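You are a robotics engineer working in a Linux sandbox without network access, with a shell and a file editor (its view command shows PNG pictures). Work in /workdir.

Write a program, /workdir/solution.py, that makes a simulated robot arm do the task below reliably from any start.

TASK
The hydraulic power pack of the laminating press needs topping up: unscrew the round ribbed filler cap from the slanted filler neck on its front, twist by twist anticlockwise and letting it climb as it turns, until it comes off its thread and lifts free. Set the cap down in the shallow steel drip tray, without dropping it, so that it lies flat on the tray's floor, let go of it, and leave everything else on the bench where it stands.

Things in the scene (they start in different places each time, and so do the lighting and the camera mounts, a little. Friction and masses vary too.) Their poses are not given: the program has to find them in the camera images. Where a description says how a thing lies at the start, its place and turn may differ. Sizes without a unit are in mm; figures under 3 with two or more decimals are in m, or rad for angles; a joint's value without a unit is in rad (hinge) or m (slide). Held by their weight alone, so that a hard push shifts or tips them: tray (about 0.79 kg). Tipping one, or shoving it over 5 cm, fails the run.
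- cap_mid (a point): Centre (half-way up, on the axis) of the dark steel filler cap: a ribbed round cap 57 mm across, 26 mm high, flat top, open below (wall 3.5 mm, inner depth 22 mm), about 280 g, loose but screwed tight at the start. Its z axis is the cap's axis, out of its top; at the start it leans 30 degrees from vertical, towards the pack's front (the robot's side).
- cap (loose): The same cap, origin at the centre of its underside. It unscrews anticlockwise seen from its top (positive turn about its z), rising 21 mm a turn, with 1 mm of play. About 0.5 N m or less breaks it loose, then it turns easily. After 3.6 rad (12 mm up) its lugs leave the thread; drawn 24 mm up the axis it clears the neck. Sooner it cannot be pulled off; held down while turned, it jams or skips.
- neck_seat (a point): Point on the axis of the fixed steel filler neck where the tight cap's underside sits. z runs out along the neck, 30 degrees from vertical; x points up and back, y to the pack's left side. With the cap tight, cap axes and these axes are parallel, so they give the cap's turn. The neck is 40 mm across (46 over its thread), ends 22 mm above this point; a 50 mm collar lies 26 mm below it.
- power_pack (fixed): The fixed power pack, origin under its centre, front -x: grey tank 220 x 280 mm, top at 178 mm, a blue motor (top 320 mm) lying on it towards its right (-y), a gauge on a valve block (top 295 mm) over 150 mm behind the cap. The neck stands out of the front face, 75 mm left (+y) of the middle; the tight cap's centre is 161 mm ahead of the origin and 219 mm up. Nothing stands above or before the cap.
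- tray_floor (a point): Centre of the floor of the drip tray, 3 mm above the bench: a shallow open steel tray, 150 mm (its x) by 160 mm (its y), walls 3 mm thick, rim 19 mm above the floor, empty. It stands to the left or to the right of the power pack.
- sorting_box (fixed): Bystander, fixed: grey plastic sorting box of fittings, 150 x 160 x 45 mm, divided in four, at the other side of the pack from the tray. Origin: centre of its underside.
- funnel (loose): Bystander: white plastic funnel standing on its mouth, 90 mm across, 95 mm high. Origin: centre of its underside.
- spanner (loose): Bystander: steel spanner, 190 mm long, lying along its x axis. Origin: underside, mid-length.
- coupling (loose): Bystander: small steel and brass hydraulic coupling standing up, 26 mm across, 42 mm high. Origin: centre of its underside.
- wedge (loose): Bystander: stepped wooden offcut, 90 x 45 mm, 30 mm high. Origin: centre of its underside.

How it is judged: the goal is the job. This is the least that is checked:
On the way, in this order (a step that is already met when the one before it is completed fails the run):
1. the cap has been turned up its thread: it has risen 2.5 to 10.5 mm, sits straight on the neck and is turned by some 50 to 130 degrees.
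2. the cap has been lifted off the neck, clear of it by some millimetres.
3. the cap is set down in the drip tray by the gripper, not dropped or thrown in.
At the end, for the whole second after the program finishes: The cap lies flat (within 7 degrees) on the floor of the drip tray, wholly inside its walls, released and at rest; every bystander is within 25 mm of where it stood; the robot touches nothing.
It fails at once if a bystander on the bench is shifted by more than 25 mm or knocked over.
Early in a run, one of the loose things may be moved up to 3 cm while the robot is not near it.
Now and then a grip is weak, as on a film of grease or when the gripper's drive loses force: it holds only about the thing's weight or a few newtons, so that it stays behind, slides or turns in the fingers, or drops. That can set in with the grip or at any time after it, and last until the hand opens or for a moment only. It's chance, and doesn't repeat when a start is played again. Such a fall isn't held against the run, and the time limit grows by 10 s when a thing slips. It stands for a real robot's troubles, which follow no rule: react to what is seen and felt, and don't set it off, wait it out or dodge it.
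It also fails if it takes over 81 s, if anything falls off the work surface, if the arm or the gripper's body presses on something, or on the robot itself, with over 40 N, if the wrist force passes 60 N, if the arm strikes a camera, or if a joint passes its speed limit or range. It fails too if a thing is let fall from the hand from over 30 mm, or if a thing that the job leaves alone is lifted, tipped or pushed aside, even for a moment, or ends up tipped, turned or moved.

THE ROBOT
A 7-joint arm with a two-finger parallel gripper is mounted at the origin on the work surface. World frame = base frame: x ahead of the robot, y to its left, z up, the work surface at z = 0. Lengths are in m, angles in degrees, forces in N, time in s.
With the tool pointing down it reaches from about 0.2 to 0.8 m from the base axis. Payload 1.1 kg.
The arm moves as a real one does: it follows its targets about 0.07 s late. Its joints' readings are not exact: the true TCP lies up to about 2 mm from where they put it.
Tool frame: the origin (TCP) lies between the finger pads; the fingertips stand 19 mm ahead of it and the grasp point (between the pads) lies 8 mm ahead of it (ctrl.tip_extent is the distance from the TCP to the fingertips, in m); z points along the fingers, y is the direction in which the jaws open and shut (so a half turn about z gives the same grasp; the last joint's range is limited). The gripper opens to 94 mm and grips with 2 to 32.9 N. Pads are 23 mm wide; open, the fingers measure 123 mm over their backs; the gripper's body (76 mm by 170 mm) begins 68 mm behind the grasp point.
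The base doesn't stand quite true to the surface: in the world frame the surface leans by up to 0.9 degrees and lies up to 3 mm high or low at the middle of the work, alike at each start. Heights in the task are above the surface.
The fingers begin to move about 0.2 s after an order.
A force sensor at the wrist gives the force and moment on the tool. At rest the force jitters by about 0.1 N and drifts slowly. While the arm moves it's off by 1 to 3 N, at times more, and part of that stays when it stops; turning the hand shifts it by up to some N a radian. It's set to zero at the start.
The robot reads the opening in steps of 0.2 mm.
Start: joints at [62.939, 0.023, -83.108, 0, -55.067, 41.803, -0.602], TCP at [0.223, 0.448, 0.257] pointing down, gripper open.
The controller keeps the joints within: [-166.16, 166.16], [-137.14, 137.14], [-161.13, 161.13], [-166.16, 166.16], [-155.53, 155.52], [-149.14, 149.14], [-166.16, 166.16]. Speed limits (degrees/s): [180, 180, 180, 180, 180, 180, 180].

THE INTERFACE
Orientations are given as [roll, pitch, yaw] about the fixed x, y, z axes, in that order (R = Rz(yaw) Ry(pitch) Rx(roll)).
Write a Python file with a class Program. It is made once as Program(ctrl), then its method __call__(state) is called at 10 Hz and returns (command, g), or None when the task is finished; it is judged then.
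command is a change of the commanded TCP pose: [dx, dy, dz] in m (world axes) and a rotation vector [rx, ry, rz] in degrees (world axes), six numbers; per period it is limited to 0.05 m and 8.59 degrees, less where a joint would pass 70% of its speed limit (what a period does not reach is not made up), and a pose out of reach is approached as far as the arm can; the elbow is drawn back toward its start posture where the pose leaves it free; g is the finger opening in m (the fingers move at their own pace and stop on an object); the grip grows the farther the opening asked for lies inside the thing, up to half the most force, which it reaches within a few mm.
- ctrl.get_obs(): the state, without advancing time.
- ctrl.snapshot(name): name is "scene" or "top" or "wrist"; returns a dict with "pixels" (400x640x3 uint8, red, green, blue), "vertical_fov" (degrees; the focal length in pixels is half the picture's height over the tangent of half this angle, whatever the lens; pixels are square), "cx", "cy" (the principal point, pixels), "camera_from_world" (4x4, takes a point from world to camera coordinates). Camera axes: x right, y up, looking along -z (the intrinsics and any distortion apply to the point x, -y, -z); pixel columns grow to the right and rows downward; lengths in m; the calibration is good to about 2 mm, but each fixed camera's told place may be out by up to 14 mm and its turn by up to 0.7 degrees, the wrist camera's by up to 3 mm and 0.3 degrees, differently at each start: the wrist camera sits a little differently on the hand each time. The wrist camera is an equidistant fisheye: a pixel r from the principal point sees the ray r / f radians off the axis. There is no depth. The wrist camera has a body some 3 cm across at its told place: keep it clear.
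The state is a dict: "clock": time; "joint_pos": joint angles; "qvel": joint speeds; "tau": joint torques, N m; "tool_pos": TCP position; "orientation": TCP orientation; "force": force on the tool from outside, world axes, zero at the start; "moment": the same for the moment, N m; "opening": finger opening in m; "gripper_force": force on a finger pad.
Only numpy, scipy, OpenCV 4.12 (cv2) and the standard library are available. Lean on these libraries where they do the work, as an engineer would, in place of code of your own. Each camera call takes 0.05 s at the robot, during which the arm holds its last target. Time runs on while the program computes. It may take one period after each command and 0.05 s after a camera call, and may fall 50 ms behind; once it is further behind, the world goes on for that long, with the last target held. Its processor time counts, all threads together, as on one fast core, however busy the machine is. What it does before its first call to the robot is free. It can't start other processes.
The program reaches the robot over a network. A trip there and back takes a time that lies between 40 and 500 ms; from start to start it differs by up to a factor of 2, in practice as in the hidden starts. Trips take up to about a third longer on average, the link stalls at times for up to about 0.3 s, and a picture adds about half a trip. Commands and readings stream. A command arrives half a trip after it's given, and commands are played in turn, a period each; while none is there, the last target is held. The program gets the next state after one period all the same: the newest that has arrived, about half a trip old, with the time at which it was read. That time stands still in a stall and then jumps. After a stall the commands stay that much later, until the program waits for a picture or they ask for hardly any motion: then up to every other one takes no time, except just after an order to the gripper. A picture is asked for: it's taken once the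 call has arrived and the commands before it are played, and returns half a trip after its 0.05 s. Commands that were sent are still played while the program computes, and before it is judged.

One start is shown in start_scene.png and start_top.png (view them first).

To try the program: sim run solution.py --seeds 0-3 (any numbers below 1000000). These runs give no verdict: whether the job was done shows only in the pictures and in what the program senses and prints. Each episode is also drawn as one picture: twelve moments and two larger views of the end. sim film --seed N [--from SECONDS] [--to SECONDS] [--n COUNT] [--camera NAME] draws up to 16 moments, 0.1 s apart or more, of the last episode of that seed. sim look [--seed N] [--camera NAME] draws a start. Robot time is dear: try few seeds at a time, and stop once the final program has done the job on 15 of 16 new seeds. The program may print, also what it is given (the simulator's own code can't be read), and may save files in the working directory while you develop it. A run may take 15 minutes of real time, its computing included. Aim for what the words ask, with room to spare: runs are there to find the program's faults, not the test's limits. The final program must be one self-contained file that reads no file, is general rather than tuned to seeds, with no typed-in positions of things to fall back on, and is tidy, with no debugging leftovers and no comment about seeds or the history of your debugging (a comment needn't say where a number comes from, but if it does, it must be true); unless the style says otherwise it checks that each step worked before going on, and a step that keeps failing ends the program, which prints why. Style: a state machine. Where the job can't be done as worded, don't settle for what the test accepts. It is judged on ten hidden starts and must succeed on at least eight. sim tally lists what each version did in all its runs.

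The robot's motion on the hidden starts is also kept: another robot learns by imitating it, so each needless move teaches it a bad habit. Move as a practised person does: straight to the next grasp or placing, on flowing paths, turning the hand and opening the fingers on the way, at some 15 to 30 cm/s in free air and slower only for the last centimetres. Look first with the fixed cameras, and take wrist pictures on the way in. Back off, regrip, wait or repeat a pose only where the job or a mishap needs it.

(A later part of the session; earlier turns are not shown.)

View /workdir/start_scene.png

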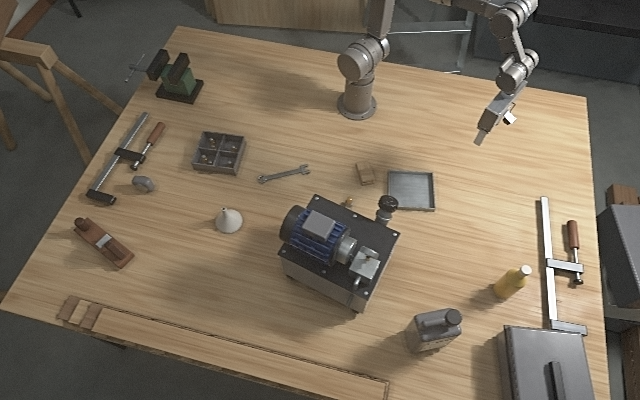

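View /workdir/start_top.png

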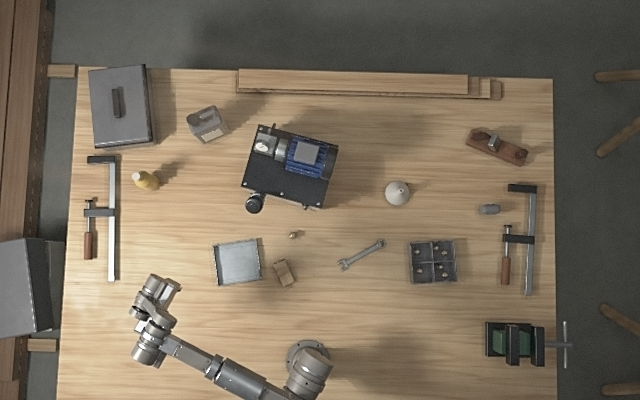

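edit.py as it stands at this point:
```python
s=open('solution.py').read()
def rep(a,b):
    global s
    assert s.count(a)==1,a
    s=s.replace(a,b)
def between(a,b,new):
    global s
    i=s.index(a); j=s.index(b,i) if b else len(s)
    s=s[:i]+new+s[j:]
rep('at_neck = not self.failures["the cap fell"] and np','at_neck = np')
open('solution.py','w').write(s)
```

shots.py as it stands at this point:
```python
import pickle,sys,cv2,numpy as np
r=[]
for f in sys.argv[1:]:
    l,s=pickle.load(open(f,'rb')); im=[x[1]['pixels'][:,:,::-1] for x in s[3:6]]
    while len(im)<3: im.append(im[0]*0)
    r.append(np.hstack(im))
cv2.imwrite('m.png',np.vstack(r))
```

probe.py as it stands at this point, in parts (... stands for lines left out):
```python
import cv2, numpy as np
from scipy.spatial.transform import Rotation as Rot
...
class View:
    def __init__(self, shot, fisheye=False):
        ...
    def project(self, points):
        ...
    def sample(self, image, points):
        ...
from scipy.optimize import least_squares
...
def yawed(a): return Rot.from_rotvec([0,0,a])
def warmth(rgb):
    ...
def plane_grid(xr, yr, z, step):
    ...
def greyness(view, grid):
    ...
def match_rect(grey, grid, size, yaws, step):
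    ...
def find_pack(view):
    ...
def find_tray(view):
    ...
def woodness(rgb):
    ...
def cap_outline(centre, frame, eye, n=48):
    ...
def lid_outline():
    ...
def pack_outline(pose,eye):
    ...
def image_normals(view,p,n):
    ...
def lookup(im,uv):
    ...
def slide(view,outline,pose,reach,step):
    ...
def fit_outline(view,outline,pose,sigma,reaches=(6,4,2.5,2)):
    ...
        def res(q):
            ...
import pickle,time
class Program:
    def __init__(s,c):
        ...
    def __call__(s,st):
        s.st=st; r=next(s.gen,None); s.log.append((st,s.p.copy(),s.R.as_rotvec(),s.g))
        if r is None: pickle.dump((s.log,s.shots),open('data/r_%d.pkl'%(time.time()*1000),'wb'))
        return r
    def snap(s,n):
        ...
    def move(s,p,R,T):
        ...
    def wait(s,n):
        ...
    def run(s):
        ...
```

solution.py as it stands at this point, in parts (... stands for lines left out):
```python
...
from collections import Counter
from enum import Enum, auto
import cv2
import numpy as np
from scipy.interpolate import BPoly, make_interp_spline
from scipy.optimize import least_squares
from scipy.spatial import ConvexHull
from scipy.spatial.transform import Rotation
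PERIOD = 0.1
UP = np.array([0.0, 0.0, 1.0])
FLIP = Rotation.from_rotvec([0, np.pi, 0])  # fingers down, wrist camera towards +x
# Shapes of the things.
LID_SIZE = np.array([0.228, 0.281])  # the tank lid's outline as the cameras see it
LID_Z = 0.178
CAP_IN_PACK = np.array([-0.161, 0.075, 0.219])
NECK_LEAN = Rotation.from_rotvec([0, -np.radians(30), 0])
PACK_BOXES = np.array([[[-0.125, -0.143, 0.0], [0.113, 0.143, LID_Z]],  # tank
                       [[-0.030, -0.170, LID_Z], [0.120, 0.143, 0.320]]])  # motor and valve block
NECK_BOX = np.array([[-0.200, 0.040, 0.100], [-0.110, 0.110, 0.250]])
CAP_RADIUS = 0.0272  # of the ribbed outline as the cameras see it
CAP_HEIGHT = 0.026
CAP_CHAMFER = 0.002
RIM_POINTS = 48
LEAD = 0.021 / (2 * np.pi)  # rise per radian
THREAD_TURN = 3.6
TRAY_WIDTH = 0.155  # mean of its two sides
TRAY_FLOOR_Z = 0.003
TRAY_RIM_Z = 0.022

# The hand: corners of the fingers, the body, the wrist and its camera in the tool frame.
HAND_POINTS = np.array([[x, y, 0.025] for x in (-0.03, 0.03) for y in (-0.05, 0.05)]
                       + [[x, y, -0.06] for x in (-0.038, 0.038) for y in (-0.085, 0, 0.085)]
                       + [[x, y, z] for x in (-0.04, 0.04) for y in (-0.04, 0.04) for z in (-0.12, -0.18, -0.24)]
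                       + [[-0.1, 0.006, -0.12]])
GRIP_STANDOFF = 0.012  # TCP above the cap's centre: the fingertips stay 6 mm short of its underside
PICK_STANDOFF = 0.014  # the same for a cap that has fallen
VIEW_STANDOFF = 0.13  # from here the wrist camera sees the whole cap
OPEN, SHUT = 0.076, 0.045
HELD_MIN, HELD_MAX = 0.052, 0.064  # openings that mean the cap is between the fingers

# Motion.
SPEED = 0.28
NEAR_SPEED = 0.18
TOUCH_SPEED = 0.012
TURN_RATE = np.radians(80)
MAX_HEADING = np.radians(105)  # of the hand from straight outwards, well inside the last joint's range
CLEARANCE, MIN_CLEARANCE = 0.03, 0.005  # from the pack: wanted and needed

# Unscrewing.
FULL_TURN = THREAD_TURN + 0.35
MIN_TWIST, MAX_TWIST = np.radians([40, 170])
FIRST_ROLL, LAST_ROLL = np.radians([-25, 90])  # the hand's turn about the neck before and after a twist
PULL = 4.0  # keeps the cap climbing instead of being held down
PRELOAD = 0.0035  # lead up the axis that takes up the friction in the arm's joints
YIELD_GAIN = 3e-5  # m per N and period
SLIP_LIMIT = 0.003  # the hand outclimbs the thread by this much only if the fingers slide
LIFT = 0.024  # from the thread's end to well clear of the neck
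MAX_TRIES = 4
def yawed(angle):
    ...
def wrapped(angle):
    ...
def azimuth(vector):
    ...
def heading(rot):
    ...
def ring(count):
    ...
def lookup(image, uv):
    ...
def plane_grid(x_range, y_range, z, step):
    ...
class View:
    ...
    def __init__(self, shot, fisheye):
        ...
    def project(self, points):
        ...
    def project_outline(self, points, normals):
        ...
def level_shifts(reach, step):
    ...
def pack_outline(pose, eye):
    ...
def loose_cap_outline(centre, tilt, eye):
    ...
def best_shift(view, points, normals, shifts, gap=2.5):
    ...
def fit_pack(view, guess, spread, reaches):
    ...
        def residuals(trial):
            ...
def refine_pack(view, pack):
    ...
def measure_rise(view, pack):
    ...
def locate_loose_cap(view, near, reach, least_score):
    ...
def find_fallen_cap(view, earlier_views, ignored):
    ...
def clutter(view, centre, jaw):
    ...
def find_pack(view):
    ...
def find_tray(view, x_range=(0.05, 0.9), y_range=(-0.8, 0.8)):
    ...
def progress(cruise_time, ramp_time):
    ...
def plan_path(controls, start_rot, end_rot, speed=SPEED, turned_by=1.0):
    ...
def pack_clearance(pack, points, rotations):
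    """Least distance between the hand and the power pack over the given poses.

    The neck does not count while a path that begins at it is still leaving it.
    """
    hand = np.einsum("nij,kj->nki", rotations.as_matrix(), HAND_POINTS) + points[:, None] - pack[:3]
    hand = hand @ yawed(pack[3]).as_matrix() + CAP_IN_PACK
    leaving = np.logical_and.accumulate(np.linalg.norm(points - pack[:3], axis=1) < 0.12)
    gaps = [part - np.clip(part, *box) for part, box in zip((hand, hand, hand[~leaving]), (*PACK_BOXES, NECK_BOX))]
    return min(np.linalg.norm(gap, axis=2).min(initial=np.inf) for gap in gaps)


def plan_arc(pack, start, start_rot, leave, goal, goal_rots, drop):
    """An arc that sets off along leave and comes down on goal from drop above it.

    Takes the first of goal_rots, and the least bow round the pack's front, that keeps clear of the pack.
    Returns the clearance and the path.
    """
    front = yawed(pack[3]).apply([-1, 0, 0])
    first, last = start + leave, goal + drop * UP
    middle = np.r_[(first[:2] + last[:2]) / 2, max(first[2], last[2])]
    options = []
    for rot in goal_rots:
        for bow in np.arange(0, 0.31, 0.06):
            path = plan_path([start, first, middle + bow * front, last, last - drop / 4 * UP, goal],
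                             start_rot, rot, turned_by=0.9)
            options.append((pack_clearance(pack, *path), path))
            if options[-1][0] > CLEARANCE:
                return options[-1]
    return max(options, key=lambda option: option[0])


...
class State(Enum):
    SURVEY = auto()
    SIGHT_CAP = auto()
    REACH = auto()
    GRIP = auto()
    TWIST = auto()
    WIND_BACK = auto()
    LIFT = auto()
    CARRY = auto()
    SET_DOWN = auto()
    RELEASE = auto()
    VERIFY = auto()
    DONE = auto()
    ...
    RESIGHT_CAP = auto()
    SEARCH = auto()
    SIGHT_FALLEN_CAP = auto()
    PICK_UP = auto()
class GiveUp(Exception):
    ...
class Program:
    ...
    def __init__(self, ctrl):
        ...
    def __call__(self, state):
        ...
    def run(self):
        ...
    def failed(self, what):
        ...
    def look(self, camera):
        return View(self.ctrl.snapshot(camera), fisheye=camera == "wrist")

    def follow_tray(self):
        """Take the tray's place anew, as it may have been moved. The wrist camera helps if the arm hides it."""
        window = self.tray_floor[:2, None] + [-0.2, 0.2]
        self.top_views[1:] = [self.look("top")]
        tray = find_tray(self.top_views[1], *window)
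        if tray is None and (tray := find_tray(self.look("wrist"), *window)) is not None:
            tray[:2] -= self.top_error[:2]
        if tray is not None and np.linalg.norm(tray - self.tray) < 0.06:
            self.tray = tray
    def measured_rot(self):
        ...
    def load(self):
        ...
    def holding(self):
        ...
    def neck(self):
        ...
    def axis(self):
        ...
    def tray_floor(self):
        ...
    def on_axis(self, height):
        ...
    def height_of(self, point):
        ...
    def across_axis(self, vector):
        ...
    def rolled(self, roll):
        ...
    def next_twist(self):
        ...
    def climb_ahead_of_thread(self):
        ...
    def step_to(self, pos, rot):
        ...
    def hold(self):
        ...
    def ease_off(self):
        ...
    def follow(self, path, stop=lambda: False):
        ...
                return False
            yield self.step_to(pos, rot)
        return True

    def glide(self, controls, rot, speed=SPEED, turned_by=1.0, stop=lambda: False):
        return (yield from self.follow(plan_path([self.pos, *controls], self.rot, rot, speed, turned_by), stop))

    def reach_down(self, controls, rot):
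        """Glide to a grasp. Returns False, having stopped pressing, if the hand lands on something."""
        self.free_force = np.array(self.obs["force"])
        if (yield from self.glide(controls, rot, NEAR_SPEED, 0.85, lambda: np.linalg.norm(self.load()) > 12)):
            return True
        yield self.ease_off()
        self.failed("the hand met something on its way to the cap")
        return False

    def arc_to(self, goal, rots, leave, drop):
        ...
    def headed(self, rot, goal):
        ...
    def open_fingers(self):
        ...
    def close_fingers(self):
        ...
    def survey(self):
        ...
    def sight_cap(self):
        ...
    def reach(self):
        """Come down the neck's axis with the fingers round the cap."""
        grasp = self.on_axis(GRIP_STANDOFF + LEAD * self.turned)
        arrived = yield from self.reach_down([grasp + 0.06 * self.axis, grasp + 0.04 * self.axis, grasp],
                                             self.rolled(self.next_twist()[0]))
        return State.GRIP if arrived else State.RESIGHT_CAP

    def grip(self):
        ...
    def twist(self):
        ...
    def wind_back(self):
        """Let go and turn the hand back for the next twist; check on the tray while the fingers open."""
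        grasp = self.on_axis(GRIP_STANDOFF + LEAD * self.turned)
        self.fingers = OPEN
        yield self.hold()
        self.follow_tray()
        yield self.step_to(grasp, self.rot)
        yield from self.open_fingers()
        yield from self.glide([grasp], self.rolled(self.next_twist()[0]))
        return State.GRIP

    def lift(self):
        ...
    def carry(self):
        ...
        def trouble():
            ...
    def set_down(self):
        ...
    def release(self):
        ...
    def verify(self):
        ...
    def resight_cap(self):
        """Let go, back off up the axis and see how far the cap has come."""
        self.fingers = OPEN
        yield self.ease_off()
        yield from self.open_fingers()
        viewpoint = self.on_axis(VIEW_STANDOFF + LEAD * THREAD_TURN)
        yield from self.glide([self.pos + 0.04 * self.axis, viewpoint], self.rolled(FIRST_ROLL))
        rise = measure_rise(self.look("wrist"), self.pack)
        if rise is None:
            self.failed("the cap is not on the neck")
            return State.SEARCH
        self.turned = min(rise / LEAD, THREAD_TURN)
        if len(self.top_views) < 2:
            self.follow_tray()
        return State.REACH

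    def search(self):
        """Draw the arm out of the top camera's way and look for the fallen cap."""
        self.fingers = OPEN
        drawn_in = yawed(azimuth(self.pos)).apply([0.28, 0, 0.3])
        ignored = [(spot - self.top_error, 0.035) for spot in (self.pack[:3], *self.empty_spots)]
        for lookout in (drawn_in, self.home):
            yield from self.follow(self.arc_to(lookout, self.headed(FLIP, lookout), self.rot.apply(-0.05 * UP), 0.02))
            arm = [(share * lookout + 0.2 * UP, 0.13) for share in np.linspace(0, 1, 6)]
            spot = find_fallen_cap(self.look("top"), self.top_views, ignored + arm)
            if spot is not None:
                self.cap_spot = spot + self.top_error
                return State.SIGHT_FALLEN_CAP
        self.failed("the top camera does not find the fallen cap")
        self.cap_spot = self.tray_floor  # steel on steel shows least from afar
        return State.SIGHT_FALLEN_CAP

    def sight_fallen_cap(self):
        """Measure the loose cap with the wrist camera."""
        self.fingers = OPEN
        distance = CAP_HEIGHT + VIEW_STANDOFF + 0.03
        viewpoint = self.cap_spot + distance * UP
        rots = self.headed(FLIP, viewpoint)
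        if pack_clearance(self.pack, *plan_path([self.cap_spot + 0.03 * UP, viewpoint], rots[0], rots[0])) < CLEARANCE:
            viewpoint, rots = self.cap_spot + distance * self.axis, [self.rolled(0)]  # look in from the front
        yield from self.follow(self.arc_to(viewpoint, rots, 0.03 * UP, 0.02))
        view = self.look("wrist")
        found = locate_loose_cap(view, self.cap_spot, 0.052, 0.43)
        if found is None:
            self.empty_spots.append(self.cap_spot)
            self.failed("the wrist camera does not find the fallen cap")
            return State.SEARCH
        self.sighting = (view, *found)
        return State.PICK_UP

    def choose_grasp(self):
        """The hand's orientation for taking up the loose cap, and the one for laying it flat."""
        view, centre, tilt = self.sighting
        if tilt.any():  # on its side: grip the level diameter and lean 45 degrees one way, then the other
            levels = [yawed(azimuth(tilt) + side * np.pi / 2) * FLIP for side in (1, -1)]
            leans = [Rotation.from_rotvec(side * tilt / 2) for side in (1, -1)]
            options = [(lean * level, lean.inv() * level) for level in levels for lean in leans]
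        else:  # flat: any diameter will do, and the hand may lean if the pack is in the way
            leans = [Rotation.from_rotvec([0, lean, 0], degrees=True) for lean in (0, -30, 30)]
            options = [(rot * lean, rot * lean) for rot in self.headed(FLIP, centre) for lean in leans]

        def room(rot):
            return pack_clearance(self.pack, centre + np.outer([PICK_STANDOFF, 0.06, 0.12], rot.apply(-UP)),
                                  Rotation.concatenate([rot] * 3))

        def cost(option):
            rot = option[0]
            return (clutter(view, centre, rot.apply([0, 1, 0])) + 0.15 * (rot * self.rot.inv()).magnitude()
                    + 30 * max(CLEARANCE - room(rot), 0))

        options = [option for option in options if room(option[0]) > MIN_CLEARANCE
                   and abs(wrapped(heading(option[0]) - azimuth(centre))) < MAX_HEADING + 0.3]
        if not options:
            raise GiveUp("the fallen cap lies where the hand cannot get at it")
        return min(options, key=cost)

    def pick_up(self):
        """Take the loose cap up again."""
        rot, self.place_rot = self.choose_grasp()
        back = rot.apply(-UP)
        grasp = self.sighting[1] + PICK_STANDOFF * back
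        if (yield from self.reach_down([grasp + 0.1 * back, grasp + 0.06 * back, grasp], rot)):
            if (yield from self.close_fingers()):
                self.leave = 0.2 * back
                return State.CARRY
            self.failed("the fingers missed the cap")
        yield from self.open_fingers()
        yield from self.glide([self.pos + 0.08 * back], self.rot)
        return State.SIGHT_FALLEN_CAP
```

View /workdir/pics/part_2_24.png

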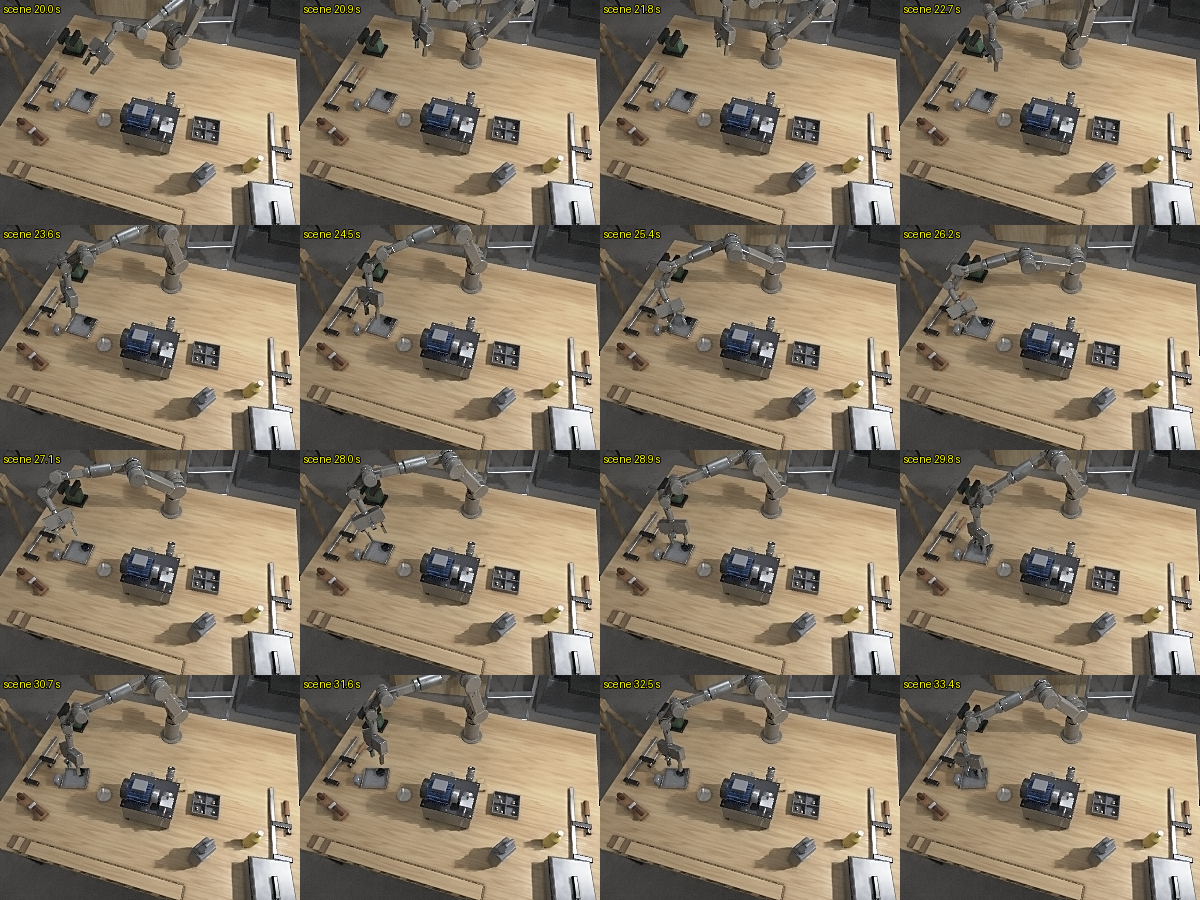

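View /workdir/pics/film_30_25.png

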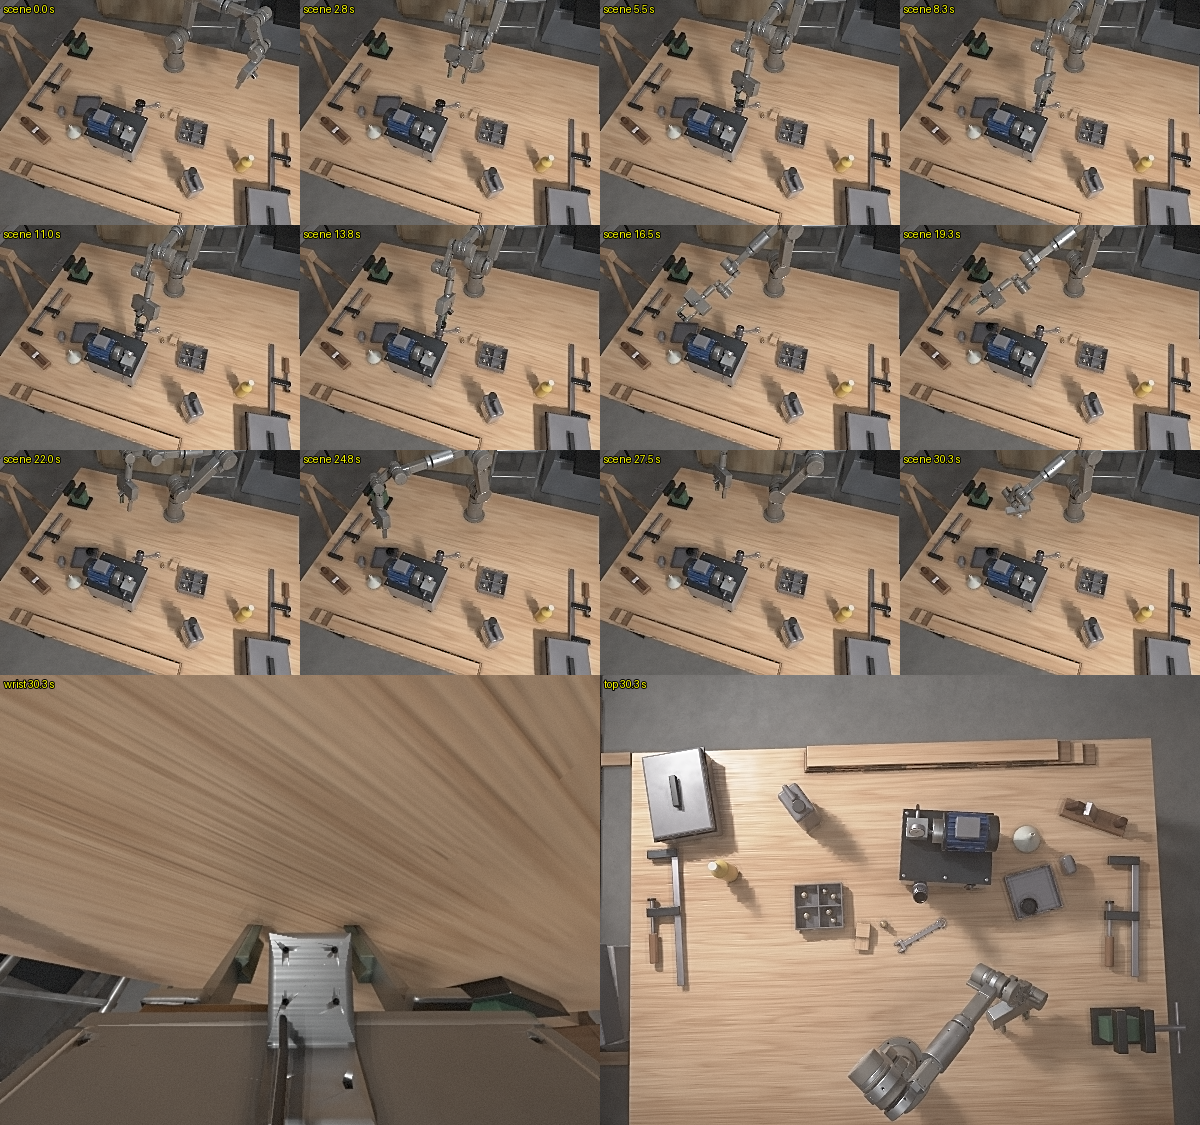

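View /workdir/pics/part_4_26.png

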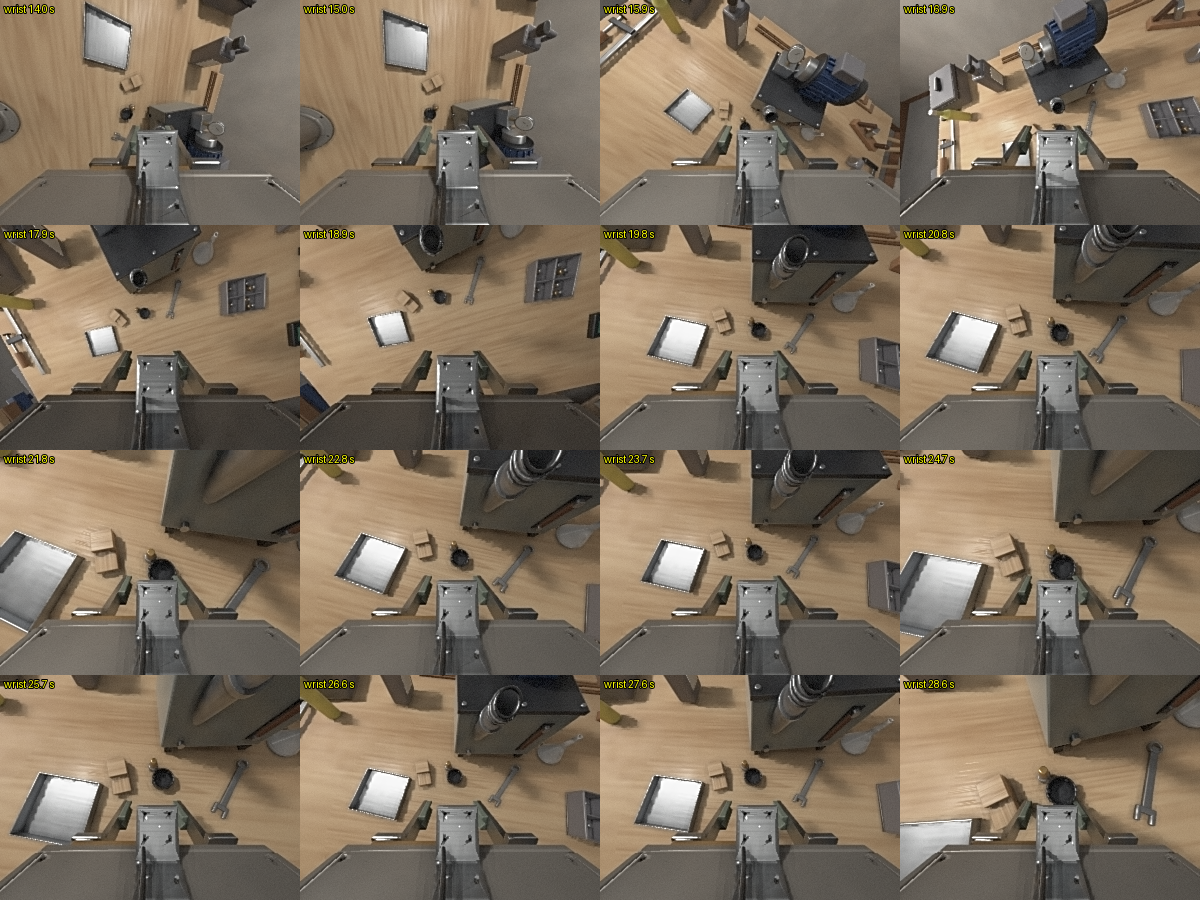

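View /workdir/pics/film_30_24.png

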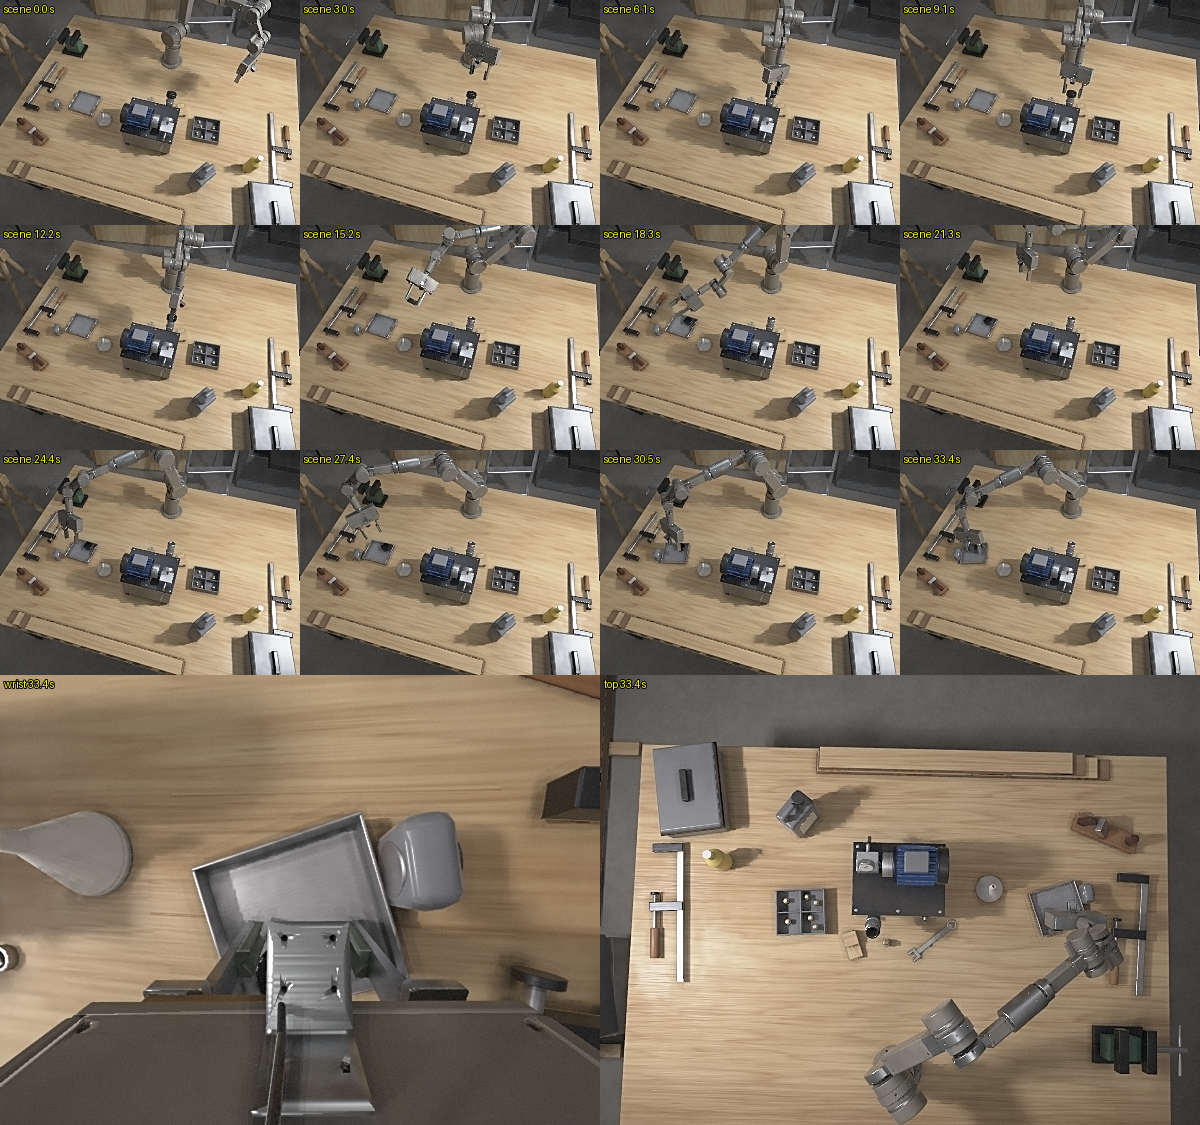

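```bash
cd /workdir; cp ed.py edit.py; cat >> edit.py <<'E'
rep('''        return View(self.ctrl.snapshot(camera), fisheye=camera == "wrist")
''','''        return View(self.ctrl.snapshot(camera), fisheye=camera == "wrist")

    def look_on_arrival(self, camera):
        """Take a picture after a move. If a joint's limit cut the move short, go on from where the hand is."""
        view = self.look(camera)
        self.obs = self.ctrl.get_obs()
        if (np.linalg.norm(self.obs["tool_pos"] - self.pos) > 0.012
                or (self.measured_rot() * self.rot.inv()).magnitude() > np.radians(4)):
            self.pos, self.rot = np.array(self.obs["tool_pos"]), self.measured_rot()
        return view
''')
rep('measure_rise(self.look("wrist")','measure_rise(self.look_on_arrival("wrist")')
rep('find_fallen_cap(self.look("top")','find_fallen_cap(self.look_on_arrival("top")')
rep('''        view = self.look("wrist")
        found''','''        view = self.look_on_arrival("wrist")
        found''')
rep("for y in (-0.085, 0, 0.085)]","for y in np.linspace(-0.085, 0.085, 5)\n                          for z in (-0.06, -0.11)]")
rep("[[x, y, -0.06] for x","[[x, y, z] for x")
rep("for z in (-0.12, -0.18, -0.24)]","for z in (-0.15, -0.2, -0.25)]")
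rep("+ [[-0.1, 0.006, -0.12]])","+ [[-0.1, y, z] for y in (-0.015, 0.025) for z in (-0.115, -0.16)])")
rep("def reach_down(self, controls, rot):","def reach_down(self, controls, rot, speed):")
rep("rot, NEAR_SPEED, 0.85, lambda: np.linalg.norm(self.load()) > 12","rot, speed, 0.85, lambda: np.linalg.norm(self.load()) > 10")
rep("self.rolled(self.next_twist()[0]))\n        return State.GRIP if","self.rolled(self.next_twist()[0]), NEAR_SPEED)\n        return State.GRIP if")
rep("        if (yield from self.reach_down([grasp + 0.1 * back, grasp + 0.06 * back, grasp], rot)):","""        yield from self.glide([grasp + 0.14 * back, grasp + 0.09 * back, grasp + 0.04 * back], rot, NEAR_SPEED, 0.85)
        if (yield from self.reach_down([grasp], rot, FEEL_SPEED)):""")
rep("TOUCH_SPEED = ","FEEL_SPEED = 0.025  # down to a fallen cap, which may lie among other things\nTOUCH_SPEED = ")
open('solution.py','w').write(s)
E
python3 edit.py
python3 - <<'E'
s=open('wrap.txt').read()
s=s.replace("        if r is None:\n","        if name in('pick_up','search','sight_fallen_cap') and len(s.log)%3==0: _pk.dump((s.log,s.shots),open('data/s_%.3f_%.3f.pkl'%tuple(s.pack[:2]),'wb'))\n        if r is None:\n")
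open('wrap.txt','w').write(s)
s=open('inj3.txt').read()
s=s.replace("g=s.tray_floor+.075*UP; rot=yawed(azimuth(g))*Rotation.from_rotvec([0,-1.35,0])*FLIP","g=np.array([.36,-.22,.05]); rot=yawed(.5)*Rotation.from_rotvec([0,1.2,0])*FLIP").replace("g*[.8,.8,0]+.25*UP","g+.25*UP")
open('inj3.txt','w').write(s)
E
cat solution.py wrap.txt inj3.txt > devdrop.py; sim run devdrop.py --seeds 24,26 | grep -v drawn; python3 - <<'E'
import pickle,glob,os,cv2,numpy as np
r=[]
for f in sorted(glob.glob('data/s_*'),key=os.path.getmtime)[-2:]:
    l,s=pickle.load(open(f,'rb')); im=[x[1]['pixels'][:,:,::-1] for x in s[3:9]]; print(f)
    while len(im)<6: im.append(im[0]*0)
    r+=[np.hstack(im[:3]),np.hstack(im[3:])]
cv2.imwrite('m.png',np.vstack(r))
E
```

View /workdir/m.png

```text
seed 24: stopped at 15.35 s: the arm or the gripper's body pressed on something with over 40 N (arm wrist1 on power_pack_c5) (15.35 s, 0.07 s of it while the program computed)
  peaks (forces smoothed over 0.04 s; joint_speed as a share of its limit): {'wrist_N': 14.01, 'joint_speed': 0.38}
  printed:
    inject: lay on side
seed 26: ran (21.47 s, 0.24 s of it while the program computed)
  peaks (forces smoothed over 0.04 s; joint_speed as a share of its limit): {'wrist_N': 22.1, 'joint_speed': 0.42}
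  printed:
    14.0 s: the cap stayed behind
    17.0 s: the cap is not on the neck
    Stopped in PICK_UP: the fallen cap lies where the hand cannot get at it
    data/s_0.491_-0.009.pkl tray [0.339 0.304 0.003] err [ 0.015 -0.006 -0.004]
2 run
data/s_0.537_-0.079.pkl
data/s_0.491_-0.009.pkl
```

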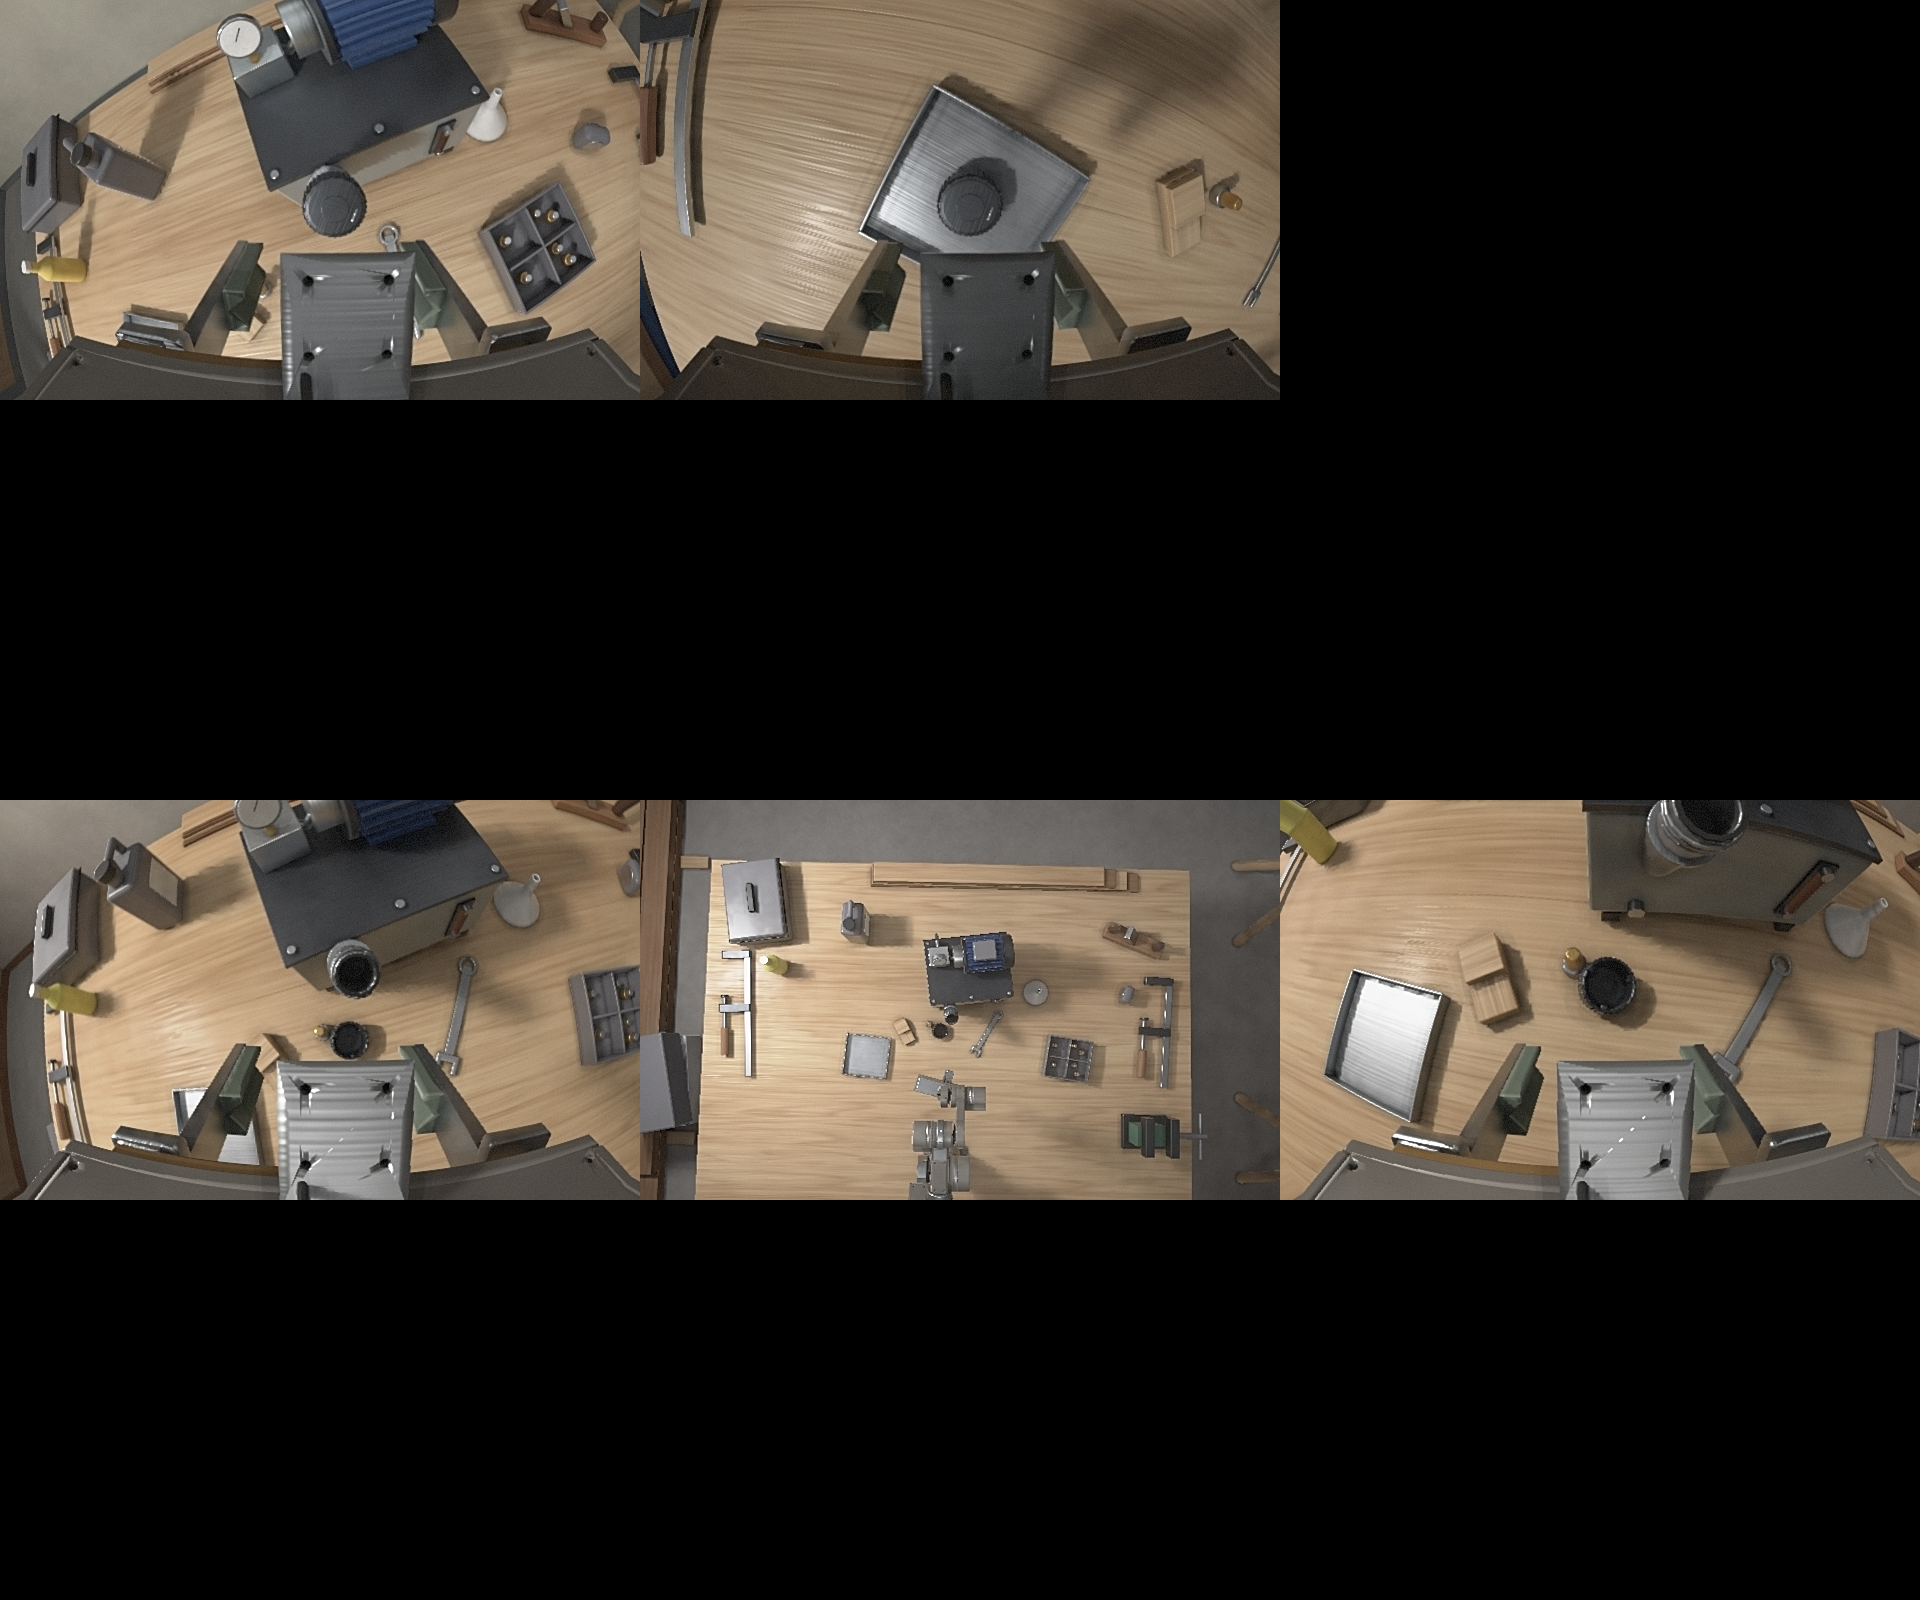

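```bash
cd /workdir; cp ed.py edit.py; cat >> edit.py <<'E'
between("NECK_BOX =","CAP_RADIUS = ","NECK_RADIUS = 0.027\nNECK_SPAN = (-0.13, 0.009)  # along its axis, from the tight cap's centre\n")
between("    hand = np.einsum","def plan_arc",'''    hand = np.einsum("nij,kj->nki", rotations.as_matrix(), HAND_POINTS) + points[:, None] - pack[:3]
    hand = hand @ yawed(pack[3]).as_matrix()
    gaps = [np.linalg.norm(hand - np.clip(hand, *(box - CAP_IN_PACK)), axis=2).min() for box in PACK_BOXES]
    leaving = np.logical_and.accumulate(np.linalg.norm(points - pack[:3], axis=1) < 0.12)
    hand = hand[~leaving] @ NECK_LEAN.as_matrix()
    hand[..., 2] -= np.clip(hand[..., 2], *NECK_SPAN)
    return min(*gaps, np.linalg.norm(hand, axis=2).min(initial=np.inf) - NECK_RADIUS)


''')
rep("for lean in (0, -30, 30)]","for lean in (0, -25, 25, -45, 45)]")
rep("0.03, 0.005  #","0.03, 0.008  #")
rep("np.outer([PICK_STANDOFF, 0.06, 0.12], rot.apply(-UP)),\n                                  Rotation.concatenate([rot] * 3))","np.outer(np.linspace(PICK_STANDOFF, 0.14, 6), rot.apply(-UP)),\n                                  Rotation.concatenate([rot] * 6))")
open('solution.py','w').write(s)
E
python3 edit.py; sed -n '1,/^    return r$/p' inj3.txt > inj4.txt; cat >> inj4.txt <<'E'
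_v=Program.verify
def verify(s):
    if s.tray[1]<0 and not hasattr(s,'did'):
        s.did=1; print('inject: stand on side')
        c=s.cap_spot+.013*UP; level=yawed(azimuth(c))*FLIP; lean=Rotation.from_rotvec([0,.78,0])
        best=None
        rot=level*lean.inv(); back=rot.apply(-UP); g=c+.014*back
        yield from s.glide([g+.14*back,g+.09*back,g],rot,.12,.7)
        yield from s.close_fingers()
        r2=level*lean; g2=c+.016*UP+.014*r2.apply(-UP)
        yield from s.glide([s.pos+.1*UP,g2+.1*UP,g2+.03*UP],r2,.12,.9)
        yield from s.glide([g2],r2,.02)
        yield from s.open_fingers()
        yield from s.glide([s.pos+.06*UP,s.cap_spot+.143*UP],level,.15)
    return (yield from _v(s))
Program.verify=verify
E
cat solution.py wrap.txt inj4.txt > devdrop.py; sim run devdrop.py --seeds 2,26,27 | grep -v drawn; cat > shots.py <<'E'
import pickle,glob,os,cv2,numpy as np,sys
r=[]
for f in sorted(glob.glob('data/s_*'),key=os.path.getmtime)[-int(sys.argv[1]):]:
    l,s=pickle.load(open(f,'rb')); im=[x[1]['pixels'][:,:,::-1] for x in s[3:]][-4:]; print(f)
    while len(im)<4: im.append(im[0]*0)
    r+=[np.hstack([i[:,70:570] for i in im])]
cv2.imwrite('m.png',np.vstack(r))
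E
python3 shots.py 3
```

View /workdir/m.png

```text
seed 2: ran (29.36 s, 0.13 s of it while the program computed)
  peaks (forces smoothed over 0.04 s; joint_speed as a share of its limit): {'wrist_N': 23.2, 'joint_speed': 0.69}
  printed:
    inject: stand on side
    The cap lies in the tray.
    data/s_0.543_-0.019.pkl tray [ 0.398 -0.321  0.003] err [-0.016 -0.001 -0.003]
seed 26: ran (35.25 s, 0.26 s of it while the program computed)
  peaks (forces smoothed over 0.04 s; joint_speed as a share of its limit): {'wrist_N': 22.48, 'joint_speed': 0.42}
  printed:
    13.9 s: the cap stayed behind
    17.1 s: the cap is not on the neck
    The cap lies in the tray.
    data/s_0.491_-0.009.pkl tray [0.339 0.304 0.003] err [ 0.015 -0.006 -0.004]
seed 27: ran (18.64 s, 0.14 s of it while the program computed)
  peaks (forces smoothed over 0.04 s; joint_speed as a share of its limit): {'wrist_N': 16.64, 'joint_speed': 0.37}
  printed:
    The cap lies in the tray.
    data/s_0.479_0.060.pkl tray [0.435 0.27  0.003] err [-0.009  0.011 -0.001]
3 run
data/s_0.479_0.060.pkl
data/s_0.543_-0.019.pkl
data/s_0.491_-0.009.pkl
```

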